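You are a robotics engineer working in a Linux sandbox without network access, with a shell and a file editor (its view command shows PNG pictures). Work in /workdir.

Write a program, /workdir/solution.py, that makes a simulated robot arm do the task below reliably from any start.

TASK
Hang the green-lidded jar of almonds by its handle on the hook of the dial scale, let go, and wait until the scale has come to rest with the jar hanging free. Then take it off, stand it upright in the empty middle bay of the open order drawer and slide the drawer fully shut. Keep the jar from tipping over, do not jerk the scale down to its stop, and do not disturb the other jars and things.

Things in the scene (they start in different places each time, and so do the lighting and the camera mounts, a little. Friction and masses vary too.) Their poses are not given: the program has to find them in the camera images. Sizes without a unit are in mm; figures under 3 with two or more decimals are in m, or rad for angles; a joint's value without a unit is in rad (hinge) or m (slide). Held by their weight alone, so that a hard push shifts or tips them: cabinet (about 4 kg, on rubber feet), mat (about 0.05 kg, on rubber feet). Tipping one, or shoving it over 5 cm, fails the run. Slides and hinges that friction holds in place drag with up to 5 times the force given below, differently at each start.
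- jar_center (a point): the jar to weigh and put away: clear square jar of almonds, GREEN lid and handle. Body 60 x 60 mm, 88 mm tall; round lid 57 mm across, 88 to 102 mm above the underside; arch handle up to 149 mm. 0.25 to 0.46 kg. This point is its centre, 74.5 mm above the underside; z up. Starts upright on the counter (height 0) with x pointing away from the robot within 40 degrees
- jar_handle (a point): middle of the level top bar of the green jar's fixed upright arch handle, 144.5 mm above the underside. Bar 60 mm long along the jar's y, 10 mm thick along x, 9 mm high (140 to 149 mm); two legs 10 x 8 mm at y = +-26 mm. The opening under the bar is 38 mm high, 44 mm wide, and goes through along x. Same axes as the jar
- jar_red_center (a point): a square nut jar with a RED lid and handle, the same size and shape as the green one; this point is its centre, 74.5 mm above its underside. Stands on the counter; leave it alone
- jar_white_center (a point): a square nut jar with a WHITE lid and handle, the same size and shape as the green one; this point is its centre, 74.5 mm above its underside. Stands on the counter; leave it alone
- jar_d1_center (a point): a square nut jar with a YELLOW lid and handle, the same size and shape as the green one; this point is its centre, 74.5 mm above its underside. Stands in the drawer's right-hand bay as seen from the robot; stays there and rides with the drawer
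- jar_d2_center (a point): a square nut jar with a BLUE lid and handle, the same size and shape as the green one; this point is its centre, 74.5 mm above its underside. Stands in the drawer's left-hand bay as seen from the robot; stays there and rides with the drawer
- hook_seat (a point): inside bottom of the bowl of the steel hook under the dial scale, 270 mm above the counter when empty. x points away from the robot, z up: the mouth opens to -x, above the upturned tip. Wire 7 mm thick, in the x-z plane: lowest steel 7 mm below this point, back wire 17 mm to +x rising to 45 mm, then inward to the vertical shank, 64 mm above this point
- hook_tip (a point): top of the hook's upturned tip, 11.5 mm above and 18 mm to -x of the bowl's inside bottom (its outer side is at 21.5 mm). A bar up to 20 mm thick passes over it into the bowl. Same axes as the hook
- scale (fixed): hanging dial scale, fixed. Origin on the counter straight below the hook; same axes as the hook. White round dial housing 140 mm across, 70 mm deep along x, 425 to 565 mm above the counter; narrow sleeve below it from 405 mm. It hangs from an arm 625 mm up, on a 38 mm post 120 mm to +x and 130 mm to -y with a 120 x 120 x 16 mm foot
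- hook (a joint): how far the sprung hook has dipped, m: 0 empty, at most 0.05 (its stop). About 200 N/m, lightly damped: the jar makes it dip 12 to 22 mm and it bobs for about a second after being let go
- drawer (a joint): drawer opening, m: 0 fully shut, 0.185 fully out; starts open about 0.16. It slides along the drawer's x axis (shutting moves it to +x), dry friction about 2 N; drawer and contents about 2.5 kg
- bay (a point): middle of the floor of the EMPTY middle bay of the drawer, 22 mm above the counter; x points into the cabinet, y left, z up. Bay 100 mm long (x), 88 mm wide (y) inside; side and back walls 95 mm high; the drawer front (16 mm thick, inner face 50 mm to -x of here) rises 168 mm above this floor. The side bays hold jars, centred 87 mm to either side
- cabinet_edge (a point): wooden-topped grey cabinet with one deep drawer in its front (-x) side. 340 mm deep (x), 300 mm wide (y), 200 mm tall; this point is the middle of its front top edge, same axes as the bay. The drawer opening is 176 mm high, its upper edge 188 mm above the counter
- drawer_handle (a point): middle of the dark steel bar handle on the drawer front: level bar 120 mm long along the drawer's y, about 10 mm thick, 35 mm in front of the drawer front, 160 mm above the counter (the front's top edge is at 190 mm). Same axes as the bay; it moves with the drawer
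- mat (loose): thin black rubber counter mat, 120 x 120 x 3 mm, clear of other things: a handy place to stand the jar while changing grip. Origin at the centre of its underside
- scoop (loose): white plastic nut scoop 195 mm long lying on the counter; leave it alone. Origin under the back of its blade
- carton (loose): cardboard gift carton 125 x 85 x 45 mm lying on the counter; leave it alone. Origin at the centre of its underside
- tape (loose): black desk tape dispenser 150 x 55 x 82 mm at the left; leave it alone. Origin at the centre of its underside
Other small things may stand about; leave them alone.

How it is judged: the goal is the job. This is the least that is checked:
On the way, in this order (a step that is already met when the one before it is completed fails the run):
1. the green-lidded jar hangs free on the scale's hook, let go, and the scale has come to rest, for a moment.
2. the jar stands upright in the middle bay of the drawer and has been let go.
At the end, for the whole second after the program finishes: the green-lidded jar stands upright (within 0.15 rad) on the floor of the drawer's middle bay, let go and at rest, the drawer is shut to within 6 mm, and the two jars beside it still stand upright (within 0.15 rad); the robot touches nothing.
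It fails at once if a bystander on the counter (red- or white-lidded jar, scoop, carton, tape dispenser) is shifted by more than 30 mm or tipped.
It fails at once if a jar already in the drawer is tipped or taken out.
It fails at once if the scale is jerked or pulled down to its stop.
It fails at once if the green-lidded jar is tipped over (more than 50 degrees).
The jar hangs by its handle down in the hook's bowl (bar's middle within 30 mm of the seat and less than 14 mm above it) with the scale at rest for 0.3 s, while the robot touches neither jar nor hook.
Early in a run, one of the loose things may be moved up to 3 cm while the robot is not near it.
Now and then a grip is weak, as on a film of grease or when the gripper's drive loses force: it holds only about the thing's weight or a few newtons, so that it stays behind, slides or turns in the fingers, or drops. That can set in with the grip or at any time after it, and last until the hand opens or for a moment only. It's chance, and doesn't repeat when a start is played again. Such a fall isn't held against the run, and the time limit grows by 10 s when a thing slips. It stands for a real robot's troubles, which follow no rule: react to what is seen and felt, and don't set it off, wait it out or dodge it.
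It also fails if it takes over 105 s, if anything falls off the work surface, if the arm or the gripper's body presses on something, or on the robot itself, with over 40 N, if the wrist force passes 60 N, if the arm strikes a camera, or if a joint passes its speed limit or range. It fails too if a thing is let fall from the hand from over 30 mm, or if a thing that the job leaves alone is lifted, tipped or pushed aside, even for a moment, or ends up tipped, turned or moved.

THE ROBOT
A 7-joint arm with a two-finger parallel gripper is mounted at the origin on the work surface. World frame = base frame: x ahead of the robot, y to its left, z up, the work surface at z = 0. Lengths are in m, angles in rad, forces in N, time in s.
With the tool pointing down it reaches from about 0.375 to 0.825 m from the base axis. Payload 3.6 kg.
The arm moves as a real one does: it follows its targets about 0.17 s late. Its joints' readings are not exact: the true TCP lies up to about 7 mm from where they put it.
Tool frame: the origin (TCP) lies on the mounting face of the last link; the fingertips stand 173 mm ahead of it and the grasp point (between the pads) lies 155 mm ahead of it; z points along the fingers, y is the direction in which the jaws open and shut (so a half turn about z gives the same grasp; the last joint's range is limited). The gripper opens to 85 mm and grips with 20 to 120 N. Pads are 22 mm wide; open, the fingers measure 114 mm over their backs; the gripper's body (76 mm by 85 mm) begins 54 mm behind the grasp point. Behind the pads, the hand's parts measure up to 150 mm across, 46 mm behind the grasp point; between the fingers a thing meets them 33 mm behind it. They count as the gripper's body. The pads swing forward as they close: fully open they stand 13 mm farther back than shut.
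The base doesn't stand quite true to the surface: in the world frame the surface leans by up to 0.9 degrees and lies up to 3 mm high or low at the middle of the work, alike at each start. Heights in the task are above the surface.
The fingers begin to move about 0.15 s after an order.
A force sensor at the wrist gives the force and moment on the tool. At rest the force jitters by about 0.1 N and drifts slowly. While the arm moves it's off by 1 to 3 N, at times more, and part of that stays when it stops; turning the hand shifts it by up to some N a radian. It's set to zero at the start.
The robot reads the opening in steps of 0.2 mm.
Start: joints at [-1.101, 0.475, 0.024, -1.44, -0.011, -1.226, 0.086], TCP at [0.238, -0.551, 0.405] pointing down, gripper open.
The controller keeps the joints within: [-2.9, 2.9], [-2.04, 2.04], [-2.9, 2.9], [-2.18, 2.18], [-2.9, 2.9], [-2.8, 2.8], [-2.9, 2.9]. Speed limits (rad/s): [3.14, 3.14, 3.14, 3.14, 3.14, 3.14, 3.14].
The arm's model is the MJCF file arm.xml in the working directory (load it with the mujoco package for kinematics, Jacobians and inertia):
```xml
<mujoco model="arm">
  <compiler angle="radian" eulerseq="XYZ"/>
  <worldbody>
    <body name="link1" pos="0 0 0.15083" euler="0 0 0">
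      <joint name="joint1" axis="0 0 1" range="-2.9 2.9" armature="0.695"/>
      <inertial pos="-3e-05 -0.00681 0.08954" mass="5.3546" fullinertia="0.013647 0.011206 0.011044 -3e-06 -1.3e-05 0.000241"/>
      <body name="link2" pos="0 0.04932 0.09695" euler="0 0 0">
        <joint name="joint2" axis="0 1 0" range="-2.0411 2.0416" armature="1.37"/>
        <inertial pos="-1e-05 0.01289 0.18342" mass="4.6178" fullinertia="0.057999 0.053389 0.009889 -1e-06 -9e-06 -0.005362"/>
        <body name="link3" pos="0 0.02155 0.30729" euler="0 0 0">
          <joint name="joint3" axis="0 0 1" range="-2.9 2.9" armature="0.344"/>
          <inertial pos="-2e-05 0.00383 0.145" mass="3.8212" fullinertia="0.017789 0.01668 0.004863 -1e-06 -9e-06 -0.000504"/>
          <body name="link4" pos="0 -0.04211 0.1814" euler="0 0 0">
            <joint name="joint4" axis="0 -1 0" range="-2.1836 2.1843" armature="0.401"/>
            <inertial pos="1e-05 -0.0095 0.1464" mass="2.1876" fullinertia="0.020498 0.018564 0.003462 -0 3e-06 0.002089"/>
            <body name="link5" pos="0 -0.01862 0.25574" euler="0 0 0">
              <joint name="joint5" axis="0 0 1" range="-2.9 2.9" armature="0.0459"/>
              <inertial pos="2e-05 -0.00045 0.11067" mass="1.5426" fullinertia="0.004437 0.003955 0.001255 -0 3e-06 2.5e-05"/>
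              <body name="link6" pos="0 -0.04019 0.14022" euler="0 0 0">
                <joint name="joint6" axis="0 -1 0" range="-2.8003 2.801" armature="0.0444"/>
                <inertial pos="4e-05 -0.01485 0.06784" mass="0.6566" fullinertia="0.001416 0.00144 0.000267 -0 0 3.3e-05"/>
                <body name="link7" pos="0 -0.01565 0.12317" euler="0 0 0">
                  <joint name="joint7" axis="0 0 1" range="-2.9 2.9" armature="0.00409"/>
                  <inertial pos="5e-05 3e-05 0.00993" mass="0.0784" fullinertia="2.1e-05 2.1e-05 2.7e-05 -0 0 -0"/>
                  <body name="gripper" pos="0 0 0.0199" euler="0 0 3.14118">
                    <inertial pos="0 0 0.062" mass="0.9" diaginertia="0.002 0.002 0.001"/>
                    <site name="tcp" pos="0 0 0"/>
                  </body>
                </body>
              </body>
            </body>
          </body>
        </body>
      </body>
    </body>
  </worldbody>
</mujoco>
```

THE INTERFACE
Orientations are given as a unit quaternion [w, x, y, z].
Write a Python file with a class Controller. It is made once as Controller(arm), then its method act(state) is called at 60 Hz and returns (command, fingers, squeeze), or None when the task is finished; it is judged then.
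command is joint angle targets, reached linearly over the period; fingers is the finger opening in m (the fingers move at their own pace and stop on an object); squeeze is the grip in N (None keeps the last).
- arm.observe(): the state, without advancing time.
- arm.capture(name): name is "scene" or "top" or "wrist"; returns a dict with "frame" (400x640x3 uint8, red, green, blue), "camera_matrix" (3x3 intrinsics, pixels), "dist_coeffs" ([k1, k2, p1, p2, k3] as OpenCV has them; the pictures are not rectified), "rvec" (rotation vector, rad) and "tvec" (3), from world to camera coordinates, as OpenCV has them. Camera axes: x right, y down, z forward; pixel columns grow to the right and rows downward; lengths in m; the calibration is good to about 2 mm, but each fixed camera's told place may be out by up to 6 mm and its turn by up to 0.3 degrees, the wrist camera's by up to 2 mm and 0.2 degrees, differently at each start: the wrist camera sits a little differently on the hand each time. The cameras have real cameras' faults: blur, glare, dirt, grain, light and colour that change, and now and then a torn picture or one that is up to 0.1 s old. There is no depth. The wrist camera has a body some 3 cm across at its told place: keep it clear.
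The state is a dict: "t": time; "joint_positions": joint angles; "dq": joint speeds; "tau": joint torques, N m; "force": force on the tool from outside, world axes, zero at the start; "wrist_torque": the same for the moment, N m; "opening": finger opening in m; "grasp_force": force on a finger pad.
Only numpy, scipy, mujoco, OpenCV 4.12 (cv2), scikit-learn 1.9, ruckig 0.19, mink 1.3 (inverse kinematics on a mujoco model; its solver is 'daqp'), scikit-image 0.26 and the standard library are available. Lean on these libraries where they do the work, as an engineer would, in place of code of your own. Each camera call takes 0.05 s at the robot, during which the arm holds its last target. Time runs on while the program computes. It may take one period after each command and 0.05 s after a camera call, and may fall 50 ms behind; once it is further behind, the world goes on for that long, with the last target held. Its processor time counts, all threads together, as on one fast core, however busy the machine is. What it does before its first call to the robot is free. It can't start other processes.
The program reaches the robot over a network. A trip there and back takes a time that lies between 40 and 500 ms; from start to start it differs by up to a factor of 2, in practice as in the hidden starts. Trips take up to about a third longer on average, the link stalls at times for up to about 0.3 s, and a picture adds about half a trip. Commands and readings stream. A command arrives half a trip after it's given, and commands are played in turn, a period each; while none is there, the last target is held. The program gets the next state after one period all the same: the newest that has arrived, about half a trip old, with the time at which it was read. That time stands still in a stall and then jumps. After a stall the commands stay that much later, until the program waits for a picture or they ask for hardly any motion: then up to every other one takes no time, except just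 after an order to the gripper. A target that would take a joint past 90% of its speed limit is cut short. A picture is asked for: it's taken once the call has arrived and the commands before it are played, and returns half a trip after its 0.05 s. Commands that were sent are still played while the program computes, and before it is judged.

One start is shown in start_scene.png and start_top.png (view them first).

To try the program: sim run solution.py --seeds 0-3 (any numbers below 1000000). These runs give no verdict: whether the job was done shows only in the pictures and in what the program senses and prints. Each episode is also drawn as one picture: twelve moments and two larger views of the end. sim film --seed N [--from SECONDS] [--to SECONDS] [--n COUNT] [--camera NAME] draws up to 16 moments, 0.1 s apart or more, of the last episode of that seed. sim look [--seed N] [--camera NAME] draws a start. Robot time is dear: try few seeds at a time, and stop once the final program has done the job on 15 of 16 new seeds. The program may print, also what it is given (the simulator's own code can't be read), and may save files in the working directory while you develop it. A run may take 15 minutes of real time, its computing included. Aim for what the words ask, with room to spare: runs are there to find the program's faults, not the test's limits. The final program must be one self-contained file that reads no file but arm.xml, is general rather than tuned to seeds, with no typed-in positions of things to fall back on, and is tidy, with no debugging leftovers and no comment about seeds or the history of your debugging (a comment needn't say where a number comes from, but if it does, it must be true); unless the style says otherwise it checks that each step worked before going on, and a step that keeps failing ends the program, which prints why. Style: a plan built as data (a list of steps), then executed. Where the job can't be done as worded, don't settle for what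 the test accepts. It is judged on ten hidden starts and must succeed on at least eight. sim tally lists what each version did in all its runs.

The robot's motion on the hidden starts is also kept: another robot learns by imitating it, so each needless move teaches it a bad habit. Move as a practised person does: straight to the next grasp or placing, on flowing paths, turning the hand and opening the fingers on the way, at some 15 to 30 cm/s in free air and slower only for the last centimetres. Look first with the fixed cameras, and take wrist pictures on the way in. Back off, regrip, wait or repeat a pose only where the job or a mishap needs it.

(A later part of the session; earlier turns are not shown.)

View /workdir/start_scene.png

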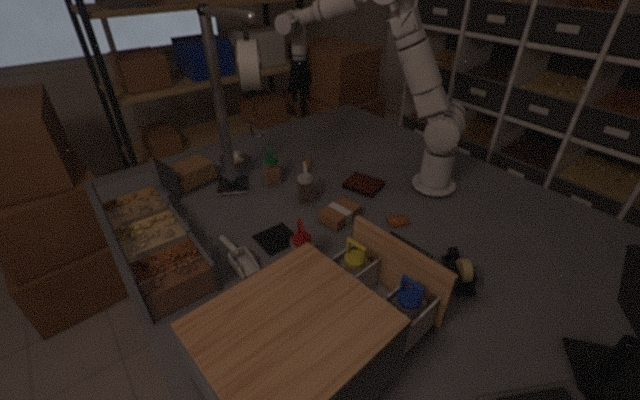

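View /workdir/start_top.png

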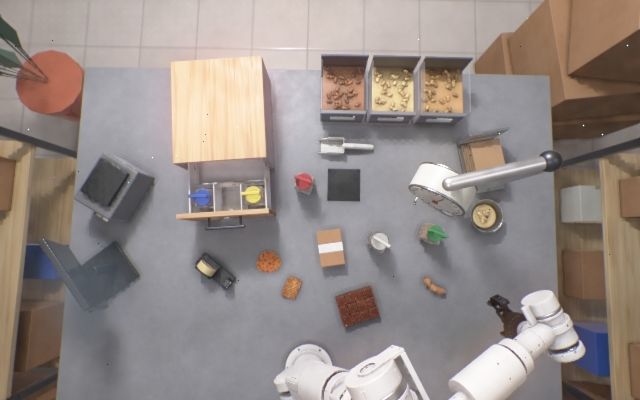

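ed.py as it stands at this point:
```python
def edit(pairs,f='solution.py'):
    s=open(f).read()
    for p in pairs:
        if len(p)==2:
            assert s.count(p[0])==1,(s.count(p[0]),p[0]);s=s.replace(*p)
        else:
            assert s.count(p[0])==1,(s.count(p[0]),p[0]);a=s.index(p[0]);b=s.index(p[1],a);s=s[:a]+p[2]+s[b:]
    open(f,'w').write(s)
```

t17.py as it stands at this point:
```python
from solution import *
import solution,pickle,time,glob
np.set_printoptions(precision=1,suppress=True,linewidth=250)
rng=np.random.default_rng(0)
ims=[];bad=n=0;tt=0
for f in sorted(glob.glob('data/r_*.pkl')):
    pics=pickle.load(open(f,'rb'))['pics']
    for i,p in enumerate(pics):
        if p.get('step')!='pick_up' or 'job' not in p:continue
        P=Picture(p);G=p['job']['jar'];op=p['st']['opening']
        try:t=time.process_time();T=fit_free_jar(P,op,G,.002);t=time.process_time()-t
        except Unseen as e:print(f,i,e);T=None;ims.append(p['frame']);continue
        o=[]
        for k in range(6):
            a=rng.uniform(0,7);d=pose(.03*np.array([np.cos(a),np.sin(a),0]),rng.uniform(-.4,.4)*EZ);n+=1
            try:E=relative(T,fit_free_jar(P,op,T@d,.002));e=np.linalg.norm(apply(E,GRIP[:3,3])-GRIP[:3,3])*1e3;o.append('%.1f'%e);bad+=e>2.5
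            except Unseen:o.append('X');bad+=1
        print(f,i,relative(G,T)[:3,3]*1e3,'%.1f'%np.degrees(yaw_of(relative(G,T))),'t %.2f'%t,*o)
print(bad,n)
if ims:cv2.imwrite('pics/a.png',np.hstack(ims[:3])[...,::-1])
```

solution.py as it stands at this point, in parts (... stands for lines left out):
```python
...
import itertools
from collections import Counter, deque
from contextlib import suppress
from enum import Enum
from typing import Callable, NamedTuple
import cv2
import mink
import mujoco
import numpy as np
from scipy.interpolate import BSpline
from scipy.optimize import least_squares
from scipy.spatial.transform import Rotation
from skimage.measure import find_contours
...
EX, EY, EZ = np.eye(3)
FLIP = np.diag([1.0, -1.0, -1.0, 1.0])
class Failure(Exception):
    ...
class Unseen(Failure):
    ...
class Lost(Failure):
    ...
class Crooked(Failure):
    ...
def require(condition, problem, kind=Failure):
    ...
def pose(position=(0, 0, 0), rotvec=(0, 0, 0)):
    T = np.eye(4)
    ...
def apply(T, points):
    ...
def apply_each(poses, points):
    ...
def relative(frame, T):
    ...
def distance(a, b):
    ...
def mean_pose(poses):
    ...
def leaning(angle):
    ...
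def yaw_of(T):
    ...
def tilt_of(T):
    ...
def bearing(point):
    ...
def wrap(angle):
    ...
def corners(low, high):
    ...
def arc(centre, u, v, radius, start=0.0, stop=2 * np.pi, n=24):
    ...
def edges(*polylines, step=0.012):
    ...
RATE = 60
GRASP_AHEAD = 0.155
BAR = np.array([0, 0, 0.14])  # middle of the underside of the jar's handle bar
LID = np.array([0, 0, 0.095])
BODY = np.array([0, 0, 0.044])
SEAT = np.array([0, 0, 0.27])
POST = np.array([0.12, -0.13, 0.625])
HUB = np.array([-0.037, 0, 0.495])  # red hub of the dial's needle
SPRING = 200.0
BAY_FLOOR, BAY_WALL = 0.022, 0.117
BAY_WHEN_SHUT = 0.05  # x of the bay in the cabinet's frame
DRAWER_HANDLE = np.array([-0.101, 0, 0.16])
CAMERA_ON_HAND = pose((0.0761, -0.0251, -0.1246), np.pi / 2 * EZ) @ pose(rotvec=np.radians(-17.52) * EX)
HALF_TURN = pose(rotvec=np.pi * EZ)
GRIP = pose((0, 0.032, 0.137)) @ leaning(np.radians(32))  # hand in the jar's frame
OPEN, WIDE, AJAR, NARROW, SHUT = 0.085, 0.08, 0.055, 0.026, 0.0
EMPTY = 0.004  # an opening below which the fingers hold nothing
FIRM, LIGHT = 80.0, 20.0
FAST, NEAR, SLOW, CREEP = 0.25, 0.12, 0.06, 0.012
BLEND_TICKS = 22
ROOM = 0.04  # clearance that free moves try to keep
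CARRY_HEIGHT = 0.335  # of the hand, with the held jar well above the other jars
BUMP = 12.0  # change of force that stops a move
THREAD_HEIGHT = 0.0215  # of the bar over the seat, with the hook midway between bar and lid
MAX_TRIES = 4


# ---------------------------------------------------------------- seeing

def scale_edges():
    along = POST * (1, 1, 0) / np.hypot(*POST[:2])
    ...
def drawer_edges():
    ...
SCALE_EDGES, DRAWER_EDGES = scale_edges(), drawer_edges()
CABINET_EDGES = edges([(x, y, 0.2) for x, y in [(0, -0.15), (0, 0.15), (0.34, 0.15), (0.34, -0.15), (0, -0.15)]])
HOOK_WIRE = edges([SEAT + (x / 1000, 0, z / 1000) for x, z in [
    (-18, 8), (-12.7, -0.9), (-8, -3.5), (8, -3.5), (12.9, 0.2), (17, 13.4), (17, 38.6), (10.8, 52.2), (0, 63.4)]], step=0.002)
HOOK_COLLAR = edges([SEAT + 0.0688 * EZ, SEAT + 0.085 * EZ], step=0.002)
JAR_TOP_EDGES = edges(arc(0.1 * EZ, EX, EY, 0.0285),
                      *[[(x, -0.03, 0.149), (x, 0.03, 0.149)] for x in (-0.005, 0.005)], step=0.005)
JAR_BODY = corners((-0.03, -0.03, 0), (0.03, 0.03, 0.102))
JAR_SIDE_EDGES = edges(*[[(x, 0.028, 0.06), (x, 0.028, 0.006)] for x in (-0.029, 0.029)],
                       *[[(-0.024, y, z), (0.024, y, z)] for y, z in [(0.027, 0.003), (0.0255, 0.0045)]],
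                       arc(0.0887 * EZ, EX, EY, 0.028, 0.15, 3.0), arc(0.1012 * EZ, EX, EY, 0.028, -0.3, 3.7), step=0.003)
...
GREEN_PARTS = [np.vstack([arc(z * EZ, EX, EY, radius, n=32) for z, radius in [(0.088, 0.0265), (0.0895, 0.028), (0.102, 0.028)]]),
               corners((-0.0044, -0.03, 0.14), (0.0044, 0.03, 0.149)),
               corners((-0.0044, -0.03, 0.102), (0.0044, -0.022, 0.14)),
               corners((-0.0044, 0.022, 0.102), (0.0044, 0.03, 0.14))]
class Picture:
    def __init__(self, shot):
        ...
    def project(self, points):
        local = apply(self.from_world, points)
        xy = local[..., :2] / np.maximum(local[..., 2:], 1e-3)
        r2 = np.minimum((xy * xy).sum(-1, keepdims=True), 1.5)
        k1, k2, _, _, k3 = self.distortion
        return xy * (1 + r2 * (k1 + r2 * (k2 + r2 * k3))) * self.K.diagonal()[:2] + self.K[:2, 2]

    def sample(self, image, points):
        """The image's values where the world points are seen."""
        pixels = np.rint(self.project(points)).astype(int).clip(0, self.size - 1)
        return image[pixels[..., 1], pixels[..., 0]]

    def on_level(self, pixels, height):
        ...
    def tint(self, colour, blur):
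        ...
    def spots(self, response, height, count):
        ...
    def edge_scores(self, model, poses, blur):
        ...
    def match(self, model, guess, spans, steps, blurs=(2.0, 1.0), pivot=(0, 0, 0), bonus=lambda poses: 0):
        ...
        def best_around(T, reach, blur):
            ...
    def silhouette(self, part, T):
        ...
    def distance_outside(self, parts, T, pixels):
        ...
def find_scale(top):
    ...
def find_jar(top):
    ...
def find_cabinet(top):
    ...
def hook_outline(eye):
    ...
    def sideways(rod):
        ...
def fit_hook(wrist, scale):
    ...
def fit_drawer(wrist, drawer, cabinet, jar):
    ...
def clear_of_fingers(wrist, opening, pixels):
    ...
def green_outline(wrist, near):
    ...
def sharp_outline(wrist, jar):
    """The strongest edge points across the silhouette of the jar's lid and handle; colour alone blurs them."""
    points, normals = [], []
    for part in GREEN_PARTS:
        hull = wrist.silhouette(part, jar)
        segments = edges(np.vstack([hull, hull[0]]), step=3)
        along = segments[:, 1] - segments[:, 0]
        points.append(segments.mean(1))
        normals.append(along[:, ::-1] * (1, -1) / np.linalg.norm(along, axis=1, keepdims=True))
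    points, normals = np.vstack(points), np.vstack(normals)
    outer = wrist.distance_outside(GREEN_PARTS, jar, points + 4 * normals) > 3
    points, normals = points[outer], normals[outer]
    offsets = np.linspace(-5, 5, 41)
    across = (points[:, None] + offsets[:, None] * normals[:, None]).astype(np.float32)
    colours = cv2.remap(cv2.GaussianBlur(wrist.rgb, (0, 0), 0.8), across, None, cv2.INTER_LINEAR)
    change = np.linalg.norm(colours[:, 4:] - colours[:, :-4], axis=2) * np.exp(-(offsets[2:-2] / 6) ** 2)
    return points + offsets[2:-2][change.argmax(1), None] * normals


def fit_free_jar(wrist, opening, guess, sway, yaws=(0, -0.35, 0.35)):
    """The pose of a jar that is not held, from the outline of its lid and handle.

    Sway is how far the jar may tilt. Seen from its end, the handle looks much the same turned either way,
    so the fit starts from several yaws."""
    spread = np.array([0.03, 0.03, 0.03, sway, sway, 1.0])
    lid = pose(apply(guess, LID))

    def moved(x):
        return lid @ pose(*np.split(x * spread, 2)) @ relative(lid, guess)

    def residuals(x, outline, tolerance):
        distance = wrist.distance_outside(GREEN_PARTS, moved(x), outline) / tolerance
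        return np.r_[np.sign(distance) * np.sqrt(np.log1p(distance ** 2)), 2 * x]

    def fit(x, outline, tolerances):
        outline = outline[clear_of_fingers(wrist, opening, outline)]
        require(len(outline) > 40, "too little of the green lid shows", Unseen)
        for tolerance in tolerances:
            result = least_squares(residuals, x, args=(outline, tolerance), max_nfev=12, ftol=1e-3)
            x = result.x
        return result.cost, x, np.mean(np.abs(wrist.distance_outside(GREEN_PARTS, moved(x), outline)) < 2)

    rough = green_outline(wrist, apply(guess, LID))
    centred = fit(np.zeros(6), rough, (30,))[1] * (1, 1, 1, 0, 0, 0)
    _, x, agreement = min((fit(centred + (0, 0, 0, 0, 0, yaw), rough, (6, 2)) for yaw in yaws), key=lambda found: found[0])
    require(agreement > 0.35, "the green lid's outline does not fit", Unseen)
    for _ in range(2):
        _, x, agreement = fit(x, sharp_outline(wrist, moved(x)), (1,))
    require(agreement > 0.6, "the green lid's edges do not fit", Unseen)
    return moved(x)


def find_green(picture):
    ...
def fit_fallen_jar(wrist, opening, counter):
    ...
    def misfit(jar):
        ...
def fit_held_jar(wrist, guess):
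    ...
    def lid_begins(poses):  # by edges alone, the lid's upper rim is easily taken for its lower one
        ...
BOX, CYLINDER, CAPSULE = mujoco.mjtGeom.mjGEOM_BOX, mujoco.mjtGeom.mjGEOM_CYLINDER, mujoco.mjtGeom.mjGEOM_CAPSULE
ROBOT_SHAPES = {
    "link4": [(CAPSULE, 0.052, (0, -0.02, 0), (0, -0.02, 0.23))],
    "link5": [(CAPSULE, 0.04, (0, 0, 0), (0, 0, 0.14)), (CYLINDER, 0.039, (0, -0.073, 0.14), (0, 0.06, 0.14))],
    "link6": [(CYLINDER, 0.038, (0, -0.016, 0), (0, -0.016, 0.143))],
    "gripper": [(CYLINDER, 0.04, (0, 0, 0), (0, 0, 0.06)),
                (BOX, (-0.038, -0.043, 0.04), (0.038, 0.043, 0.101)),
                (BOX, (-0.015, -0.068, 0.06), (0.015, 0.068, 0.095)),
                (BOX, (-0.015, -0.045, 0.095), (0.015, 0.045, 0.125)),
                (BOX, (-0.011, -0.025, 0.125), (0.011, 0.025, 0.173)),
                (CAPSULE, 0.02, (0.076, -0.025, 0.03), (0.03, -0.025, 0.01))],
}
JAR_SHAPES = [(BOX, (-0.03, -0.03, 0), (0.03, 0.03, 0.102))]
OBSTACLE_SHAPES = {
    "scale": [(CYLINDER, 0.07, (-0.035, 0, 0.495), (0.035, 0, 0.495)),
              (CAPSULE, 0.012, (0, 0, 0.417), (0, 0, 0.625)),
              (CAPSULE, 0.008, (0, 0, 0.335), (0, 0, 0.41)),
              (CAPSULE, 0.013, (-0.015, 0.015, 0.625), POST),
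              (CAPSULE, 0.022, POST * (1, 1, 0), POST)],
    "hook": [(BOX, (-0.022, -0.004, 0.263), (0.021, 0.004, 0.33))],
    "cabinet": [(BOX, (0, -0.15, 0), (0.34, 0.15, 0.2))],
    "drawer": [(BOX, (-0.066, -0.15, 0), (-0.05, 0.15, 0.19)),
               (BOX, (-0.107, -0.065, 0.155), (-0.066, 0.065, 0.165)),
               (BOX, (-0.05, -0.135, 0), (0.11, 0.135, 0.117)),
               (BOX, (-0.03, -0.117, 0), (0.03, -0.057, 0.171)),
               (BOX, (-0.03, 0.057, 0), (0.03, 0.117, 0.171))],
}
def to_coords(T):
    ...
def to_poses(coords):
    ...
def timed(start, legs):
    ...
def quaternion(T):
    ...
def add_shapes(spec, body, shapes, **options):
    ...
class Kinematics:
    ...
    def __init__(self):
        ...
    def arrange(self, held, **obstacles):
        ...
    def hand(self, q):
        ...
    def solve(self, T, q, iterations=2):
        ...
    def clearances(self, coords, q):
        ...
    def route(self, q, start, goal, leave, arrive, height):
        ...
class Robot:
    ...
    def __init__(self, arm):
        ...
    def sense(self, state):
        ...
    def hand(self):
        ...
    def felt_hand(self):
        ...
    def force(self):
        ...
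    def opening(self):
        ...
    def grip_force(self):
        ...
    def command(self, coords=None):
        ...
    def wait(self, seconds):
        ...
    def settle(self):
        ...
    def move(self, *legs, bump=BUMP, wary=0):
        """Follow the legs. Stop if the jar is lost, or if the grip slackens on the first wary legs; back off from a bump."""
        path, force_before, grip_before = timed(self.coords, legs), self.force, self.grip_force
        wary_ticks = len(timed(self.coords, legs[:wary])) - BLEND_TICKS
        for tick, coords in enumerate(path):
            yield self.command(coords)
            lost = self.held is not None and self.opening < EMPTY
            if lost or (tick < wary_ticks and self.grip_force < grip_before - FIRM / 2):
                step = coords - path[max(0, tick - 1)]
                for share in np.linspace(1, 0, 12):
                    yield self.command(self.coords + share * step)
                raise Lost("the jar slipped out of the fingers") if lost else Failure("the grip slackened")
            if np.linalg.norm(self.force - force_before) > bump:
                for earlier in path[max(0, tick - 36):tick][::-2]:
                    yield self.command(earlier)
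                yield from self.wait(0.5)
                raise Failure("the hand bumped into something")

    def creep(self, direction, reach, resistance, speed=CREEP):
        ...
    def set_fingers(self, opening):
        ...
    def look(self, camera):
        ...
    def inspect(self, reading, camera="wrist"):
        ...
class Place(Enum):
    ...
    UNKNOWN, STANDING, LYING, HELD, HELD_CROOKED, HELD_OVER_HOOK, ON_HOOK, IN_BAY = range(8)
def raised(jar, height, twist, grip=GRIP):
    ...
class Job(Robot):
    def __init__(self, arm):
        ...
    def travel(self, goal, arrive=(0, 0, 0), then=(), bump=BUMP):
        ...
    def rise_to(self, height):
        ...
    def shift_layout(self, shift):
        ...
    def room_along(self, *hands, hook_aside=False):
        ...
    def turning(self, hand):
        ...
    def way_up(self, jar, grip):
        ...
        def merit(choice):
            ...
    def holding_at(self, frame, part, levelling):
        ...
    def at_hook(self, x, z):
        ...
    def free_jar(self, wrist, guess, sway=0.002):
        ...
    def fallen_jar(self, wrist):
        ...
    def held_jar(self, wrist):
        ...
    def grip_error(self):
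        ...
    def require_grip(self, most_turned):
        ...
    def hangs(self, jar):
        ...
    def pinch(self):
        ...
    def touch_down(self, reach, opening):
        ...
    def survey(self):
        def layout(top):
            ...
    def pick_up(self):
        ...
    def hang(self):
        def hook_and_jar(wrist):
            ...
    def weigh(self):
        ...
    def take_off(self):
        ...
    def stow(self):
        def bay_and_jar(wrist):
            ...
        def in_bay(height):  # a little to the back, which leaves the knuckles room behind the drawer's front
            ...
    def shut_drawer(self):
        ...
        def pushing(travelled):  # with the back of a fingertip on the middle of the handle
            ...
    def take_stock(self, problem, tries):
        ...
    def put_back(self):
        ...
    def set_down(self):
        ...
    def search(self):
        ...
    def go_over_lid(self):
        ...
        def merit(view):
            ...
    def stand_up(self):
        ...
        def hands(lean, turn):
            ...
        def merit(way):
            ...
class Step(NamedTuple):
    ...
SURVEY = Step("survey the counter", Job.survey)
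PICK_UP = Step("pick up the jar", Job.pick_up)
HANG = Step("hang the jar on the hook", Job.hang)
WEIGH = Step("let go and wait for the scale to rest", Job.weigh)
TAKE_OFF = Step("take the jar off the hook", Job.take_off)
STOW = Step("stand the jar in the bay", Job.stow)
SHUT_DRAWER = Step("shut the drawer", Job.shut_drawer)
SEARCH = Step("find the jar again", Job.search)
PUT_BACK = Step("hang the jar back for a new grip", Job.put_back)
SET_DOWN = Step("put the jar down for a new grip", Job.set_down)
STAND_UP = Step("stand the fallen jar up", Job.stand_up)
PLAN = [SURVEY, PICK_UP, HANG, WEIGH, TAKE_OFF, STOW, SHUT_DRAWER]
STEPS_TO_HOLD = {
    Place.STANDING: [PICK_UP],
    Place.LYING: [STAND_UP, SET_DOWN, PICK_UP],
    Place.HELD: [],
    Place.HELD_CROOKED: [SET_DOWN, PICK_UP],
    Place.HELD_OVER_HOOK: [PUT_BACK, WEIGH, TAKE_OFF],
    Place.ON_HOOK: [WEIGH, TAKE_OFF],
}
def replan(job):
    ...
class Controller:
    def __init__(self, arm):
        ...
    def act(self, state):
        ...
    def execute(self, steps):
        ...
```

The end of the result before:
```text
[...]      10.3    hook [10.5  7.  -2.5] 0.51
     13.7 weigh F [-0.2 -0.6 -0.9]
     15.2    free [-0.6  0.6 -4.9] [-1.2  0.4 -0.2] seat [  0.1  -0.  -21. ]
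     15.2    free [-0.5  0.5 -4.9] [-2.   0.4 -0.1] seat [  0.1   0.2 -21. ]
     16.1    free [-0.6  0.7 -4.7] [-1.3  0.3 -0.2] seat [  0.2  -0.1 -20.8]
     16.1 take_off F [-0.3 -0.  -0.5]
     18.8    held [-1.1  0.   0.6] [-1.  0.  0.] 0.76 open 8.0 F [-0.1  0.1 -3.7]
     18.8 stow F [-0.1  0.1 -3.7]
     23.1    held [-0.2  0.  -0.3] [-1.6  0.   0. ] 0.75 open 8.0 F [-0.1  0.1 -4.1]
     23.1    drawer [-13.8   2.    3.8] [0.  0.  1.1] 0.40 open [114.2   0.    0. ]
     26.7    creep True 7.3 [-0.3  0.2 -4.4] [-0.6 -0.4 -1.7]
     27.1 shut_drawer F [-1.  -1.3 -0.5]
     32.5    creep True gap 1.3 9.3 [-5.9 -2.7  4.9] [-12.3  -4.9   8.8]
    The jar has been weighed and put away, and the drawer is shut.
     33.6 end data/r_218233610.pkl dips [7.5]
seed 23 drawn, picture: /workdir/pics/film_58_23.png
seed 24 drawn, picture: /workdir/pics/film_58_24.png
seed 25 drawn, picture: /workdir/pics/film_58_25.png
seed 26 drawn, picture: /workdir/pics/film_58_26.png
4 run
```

```bash
cd /workdir && cat > t24.py <<'E'
from solution import *
import solution,pickle,sys
np.set_printoptions(precision=1,suppress=True,linewidth=250)
pics=pickle.load(open(f'data/r_{sys.argv[1]}.pkl','rb'))['pics'];ims=[]
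so=solution.sharp_outline;go=solution.green_outline;L={}
def s2(w,j):L['j']=j;L['s']=so(w,j);return L['s']
def g2(*a):L['g']=go(*a);return L['g']
solution.sharp_outline=s2;solution.green_outline=g2
for i in map(int,sys.argv[2:]):
    p=pics[i];P=Picture(p);L.clear()
    try:T=fit_free_jar(P,p['st']['opening'],p['job']['jar'],.002);print(i,p['step'],T[:3,3]*1e3)
    except Unseen as e:print(i,p['step'],e,L['j'][:3,3]*1e3)
    x0,y0=220,130;im=cv2.resize(p['frame'][y0:y0+260,x0:x0+220],None,fx=3,fy=3,interpolation=cv2.INTER_CUBIC)
    f=lambda q:tuple(np.rint((q-(x0,y0)+.5)*3-.5).astype(int))
    for q in L['g']:cv2.circle(im,f(q),1,(255,255,0),-1)
    for q in L['s']:cv2.circle(im,f(q),1,(255,0,0),-1)
    for g in GREEN_PARTS:cv2.polylines(im,[np.array([f(q) for q in P.silhouette(g,L['j'])])],True,(0,0,255))
    ims.append(im)
cv2.imwrite('pics/a.png',np.hstack(ims)[...,::-1])
print([(i,p['step'],p['cam']) for i,p in enumerate(pics)])
E
python t24.py 218260912 1 2 8
```

View /workdir/pics/a.png

```text
1 pick_up [ 471.2 -445.6  -15.6]
2 pick_up the green lid's edges do not fit [ 472.8 -428.7  -28.3]
8 pick_up [ 471.1 -439.3  -19.3]
[(0, 'survey', 'top'), (1, 'pick_up', 'wrist'), (2, 'pick_up', 'wrist'), (3, 'pick_up', 'wrist'), (4, 'search', 'wrist'), (5, 'search', 'top'), (6, 'search', 'wrist'), (7, 'pick_up', 'wrist'), (8, 'pick_up', 'wrist'), (9, 'pick_up', 'wrist'), (10, 'pick_up', 'wrist'), (11, 'search', 'wrist'), (12, 'search', 'top'), (13, 'search', 'wrist'), (14, 'pick_up', 'wrist'), (15, 'pick_up', 'wrist'), (16, 'pick_up', 'wrist'), (17, 'hang', 'wrist'), (18, 'weigh', 'wrist'), (19, 'weigh', 'wrist'), (20, 'weigh', 'wrist'), (21, 'take_off', 'wrist'), (22, 'stow', 'wrist')]
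```

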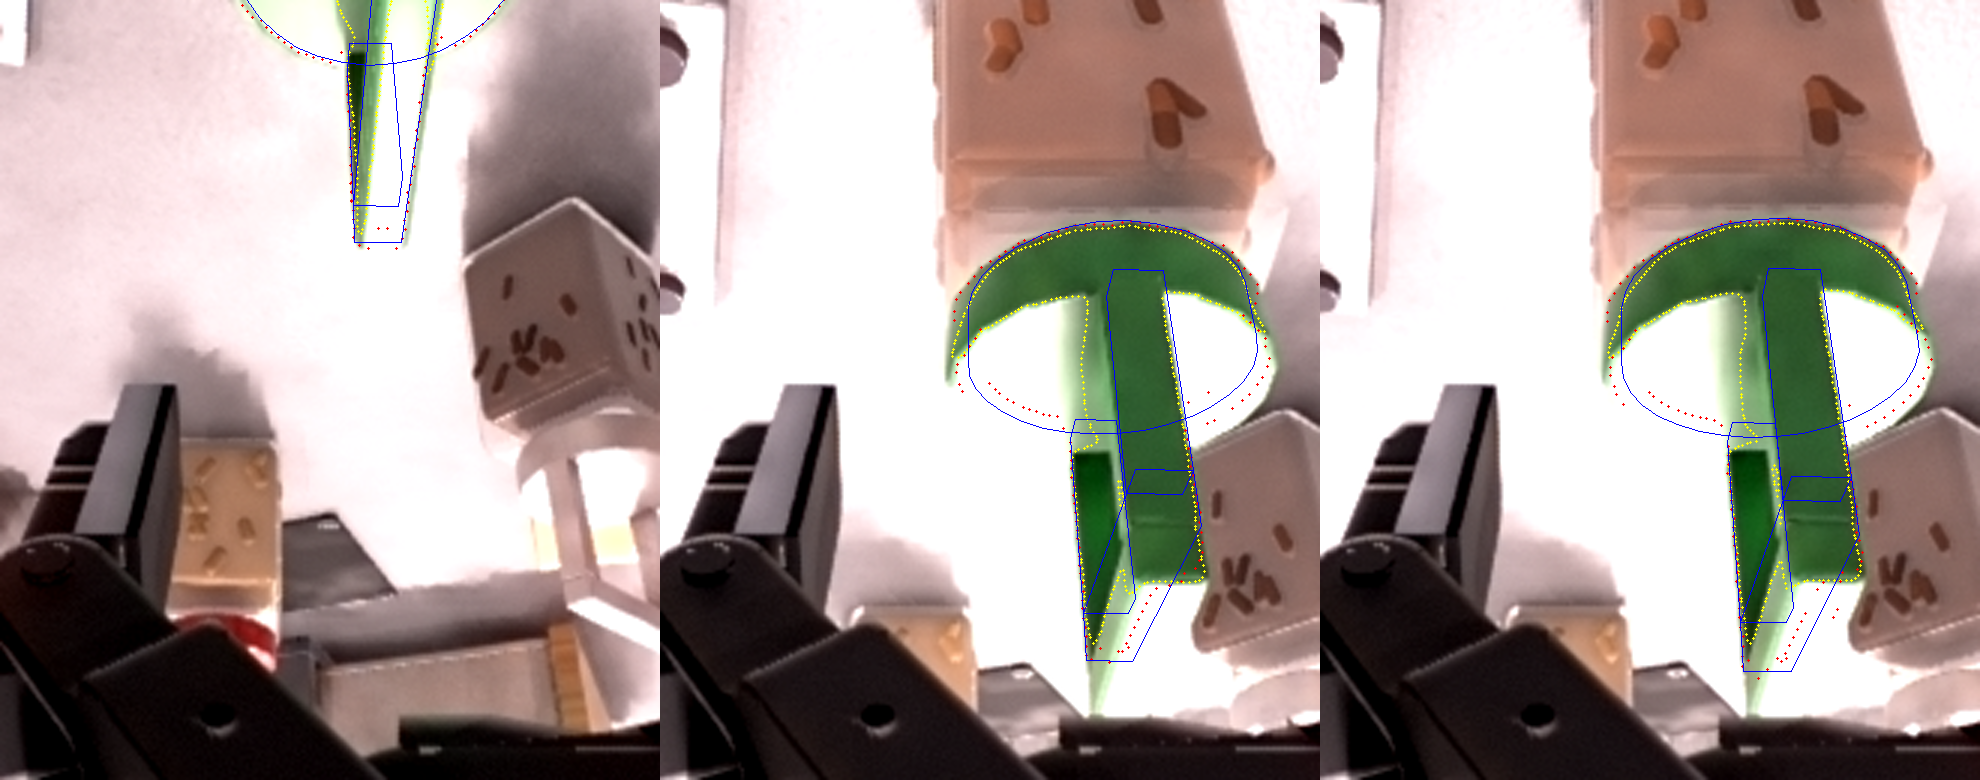

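```bash
cd /workdir && python - <<'E'
from ed import edit
edit([
('grip_before - FIRM / 2','grip_before - 12'),
('''        pixels = np.rint(self.project(points)).astype(int).clip(0, self.size - 1)
        return image[pixels[..., 1], pixels[..., 0]]
''','''        return self.read(image, self.project(points))
'''),
('''    def sample(self''','''    def read(self, image, pixels):
        pixels = np.rint(pixels).astype(int).clip(0, self.size - 1)
        return image[pixels[..., 1], pixels[..., 0]]

    def sample(self'''),
('''    return points + offsets[2:-2][change.argmax(1), None] * normals
''','''    points += offsets[2:-2][change.argmax(1), None] * normals
    return points[(change.max(1) > 4) & (wrist.read(wrist.rgb, points - 2 * normals).min(1) < BLEACHED)]
'''),
('MAX_TRIES = 4','BLEACHED = 225  # brightness from which colour is lost\nMAX_TRIES = 4'),
('    def residuals(x, outline, tolerance):','    require(agreement > 0.35','''    def misses(x, outline, floor):
        return np.maximum(wrist.distance_outside(GREEN_PARTS, moved(x), outline), floor)

    def residuals(x, outline, floor, tolerance):
        miss = misses(x, outline, floor) / tolerance
        return np.r_[np.sign(miss) * np.sqrt(np.log1p(miss ** 2)), 2 * x]

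    def fit(x, outline, tolerances, floor=-np.inf):
        showing = clear_of_fingers(wrist, opening, outline)
        require(showing.sum() > 40, "too little of the green lid shows", Unseen)
        outline, floor = outline[showing], np.broadcast_to(floor, len(outline))[showing]
        for tolerance in tolerances:
            result = least_squares(residuals, x, args=(outline, floor, tolerance), max_nfev=12, ftol=1e-3)
            x = result.x
        return result.cost, x, np.mean(np.abs(misses(x, outline, floor)) < 2)

    rough = green_outline(wrist, apply(guess, LID))
    by_glare = wrist.read(cv2.dilate(wrist.rgb.min(2), np.ones((11, 11))), rough) > BLEACHED
    floor = np.where(by_glare, -1.5, -np.inf)  # beyond these points the lid may go on, bleached white
    centred = fit(np.zeros(6), rough, (30,), floor)[1] * (1, 1, 1, 0, 0, 0)
    _, x, agreement = min((fit(centred + (0, 0, 0, 0, 0, yaw), rough, (6, 2), floor) for yaw in yaws), key=lambda found: found[0])
'''),
])
s=open('t17.py').read()
s=s.replace("G=p['job']['jar'];","G=p['job']['jar'];G=G if '218260912' not in f else pose((.4706,-.4453,-.013),yaw_of(G)*EZ);").replace("glob.glob('data/r_*.pkl')","glob.glob('data/r_21[678]*.pkl')").replace('range(6)','range(4)')
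open('t17.py','w').write(s)
E
python t17.py > /tmp/o; grep -E '218260912|X|fit|little' /tmp/o; awk '{for(i=NF-3;i<=NF;i++)if($i+0>1.5&&NF>5){print;break}}' /tmp/o; tail -1 /tmp/o; python t24.py 218260912 7 2 8
```

View /workdir/pics/a.png

```text
data/r_217566971.pkl 1 [  0.3   7.  -10.6] 1.4 t 0.13 0.1 0.1 0.0 X
data/r_217566971.pkl 3 the green lid's outline does not fit
data/r_217566971.pkl 4 [ 0.1 -0.1 -0.2] 0.2 t 0.13 X 0.1 0.1 0.1
data/r_218260912.pkl 1 [-0.1 -0.1 -2.9] -1.9 t 0.13 0.8 11.0 0.6 0.1
data/r_218260912.pkl 2 [ 0.1  0.9 -0.4] -0.3 t 0.13 6.1 0.5 1.0 1.3
data/r_218260912.pkl 3 [ 0.5 -0.9 -1.9] -0.3 t 0.13 1.2 0.3 0.2 0.1
data/r_218260912.pkl 7 [  0.6  -7.  -11.1] -20.1 t 0.14 0.2 0.4 0.8 0.3
data/r_218260912.pkl 8 [ 0.2  0.5 -0.8] -0.5 t 0.16 0.3 0.7 0.3 0.7
data/r_218260912.pkl 9 [ 0.2 -0.1 -1.3] 0.6 t 0.14 0.9 0.0 14.4 0.3
data/r_218260912.pkl 10 [-0.1  1.8  0.4] 0.8 t 0.12 3.2 13.6 13.6 1.0
data/r_218260912.pkl 14 [ 0.6  3.1 -0.3] 0.9 t 0.12 15.0 3.0 21.8 0.1
data/r_218260912.pkl 15 [-0.1  1.6  0.3] -0.3 t 0.14 4.3 4.3 4.1 4.3
data/r_218260912.pkl 16 [ 0.4 -0.9 -2. ] 24.8 t 0.14 X 1.4 1.5 X
data/r_218260912.pkl 1 [-0.1 -0.1 -2.9] -1.9 t 0.13 0.8 11.0 0.6 0.1
data/r_218260912.pkl 2 [ 0.1  0.9 -0.4] -0.3 t 0.13 6.1 0.5 1.0 1.3
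data/r_218260912.pkl 9 [ 0.2 -0.1 -1.3] 0.6 t 0.14 0.9 0.0 14.4 0.3
data/r_218260912.pkl 10 [-0.1  1.8  0.4] 0.8 t 0.12 3.2 13.6 13.6 1.0
data/r_218260912.pkl 14 [ 0.6  3.1 -0.3] 0.9 t 0.12 15.0 3.0 21.8 0.1
data/r_218260912.pkl 15 [-0.1  1.6  0.3] -0.3 t 0.14 4.3 4.3 4.1 4.3
17 300
7 pick_up [ 472.2 -438.9  -23.8]
2 pick_up [ 470.2 -445.7  -13.7]
8 pick_up [ 470.4 -445.2  -14.2]
[(0, 'survey', 'top'), (1, 'pick_up', 'wrist'), (2, 'pick_up', 'wrist'), (3, 'pick_up', 'wrist'), (4, 'search', 'wrist'), (5, 'search', 'top'), (6, 'search', 'wrist'), (7, 'pick_up', 'wrist'), (8, 'pick_up', 'wrist'), (9, 'pick_up', 'wrist'), (10, 'pick_up', 'wrist'), (11, 'search', 'wrist'), (12, 'search', 'top'), (13, 'search', 'wrist'), (14, 'pick_up', 'wrist'), (15, 'pick_up', 'wrist'), (16, 'pick_up', 'wrist'), (17, 'hang', 'wrist'), (18, 'weigh', 'wrist'), (19, 'weigh', 'wrist'), (20, 'weigh', 'wrist'), (21, 'take_off', 'wrist'), (22, 'stow', 'wrist')]
awk: cmd. line:1: (FILENAME=/tmp/o FNR=77) fatal: attempt to access field -1
```

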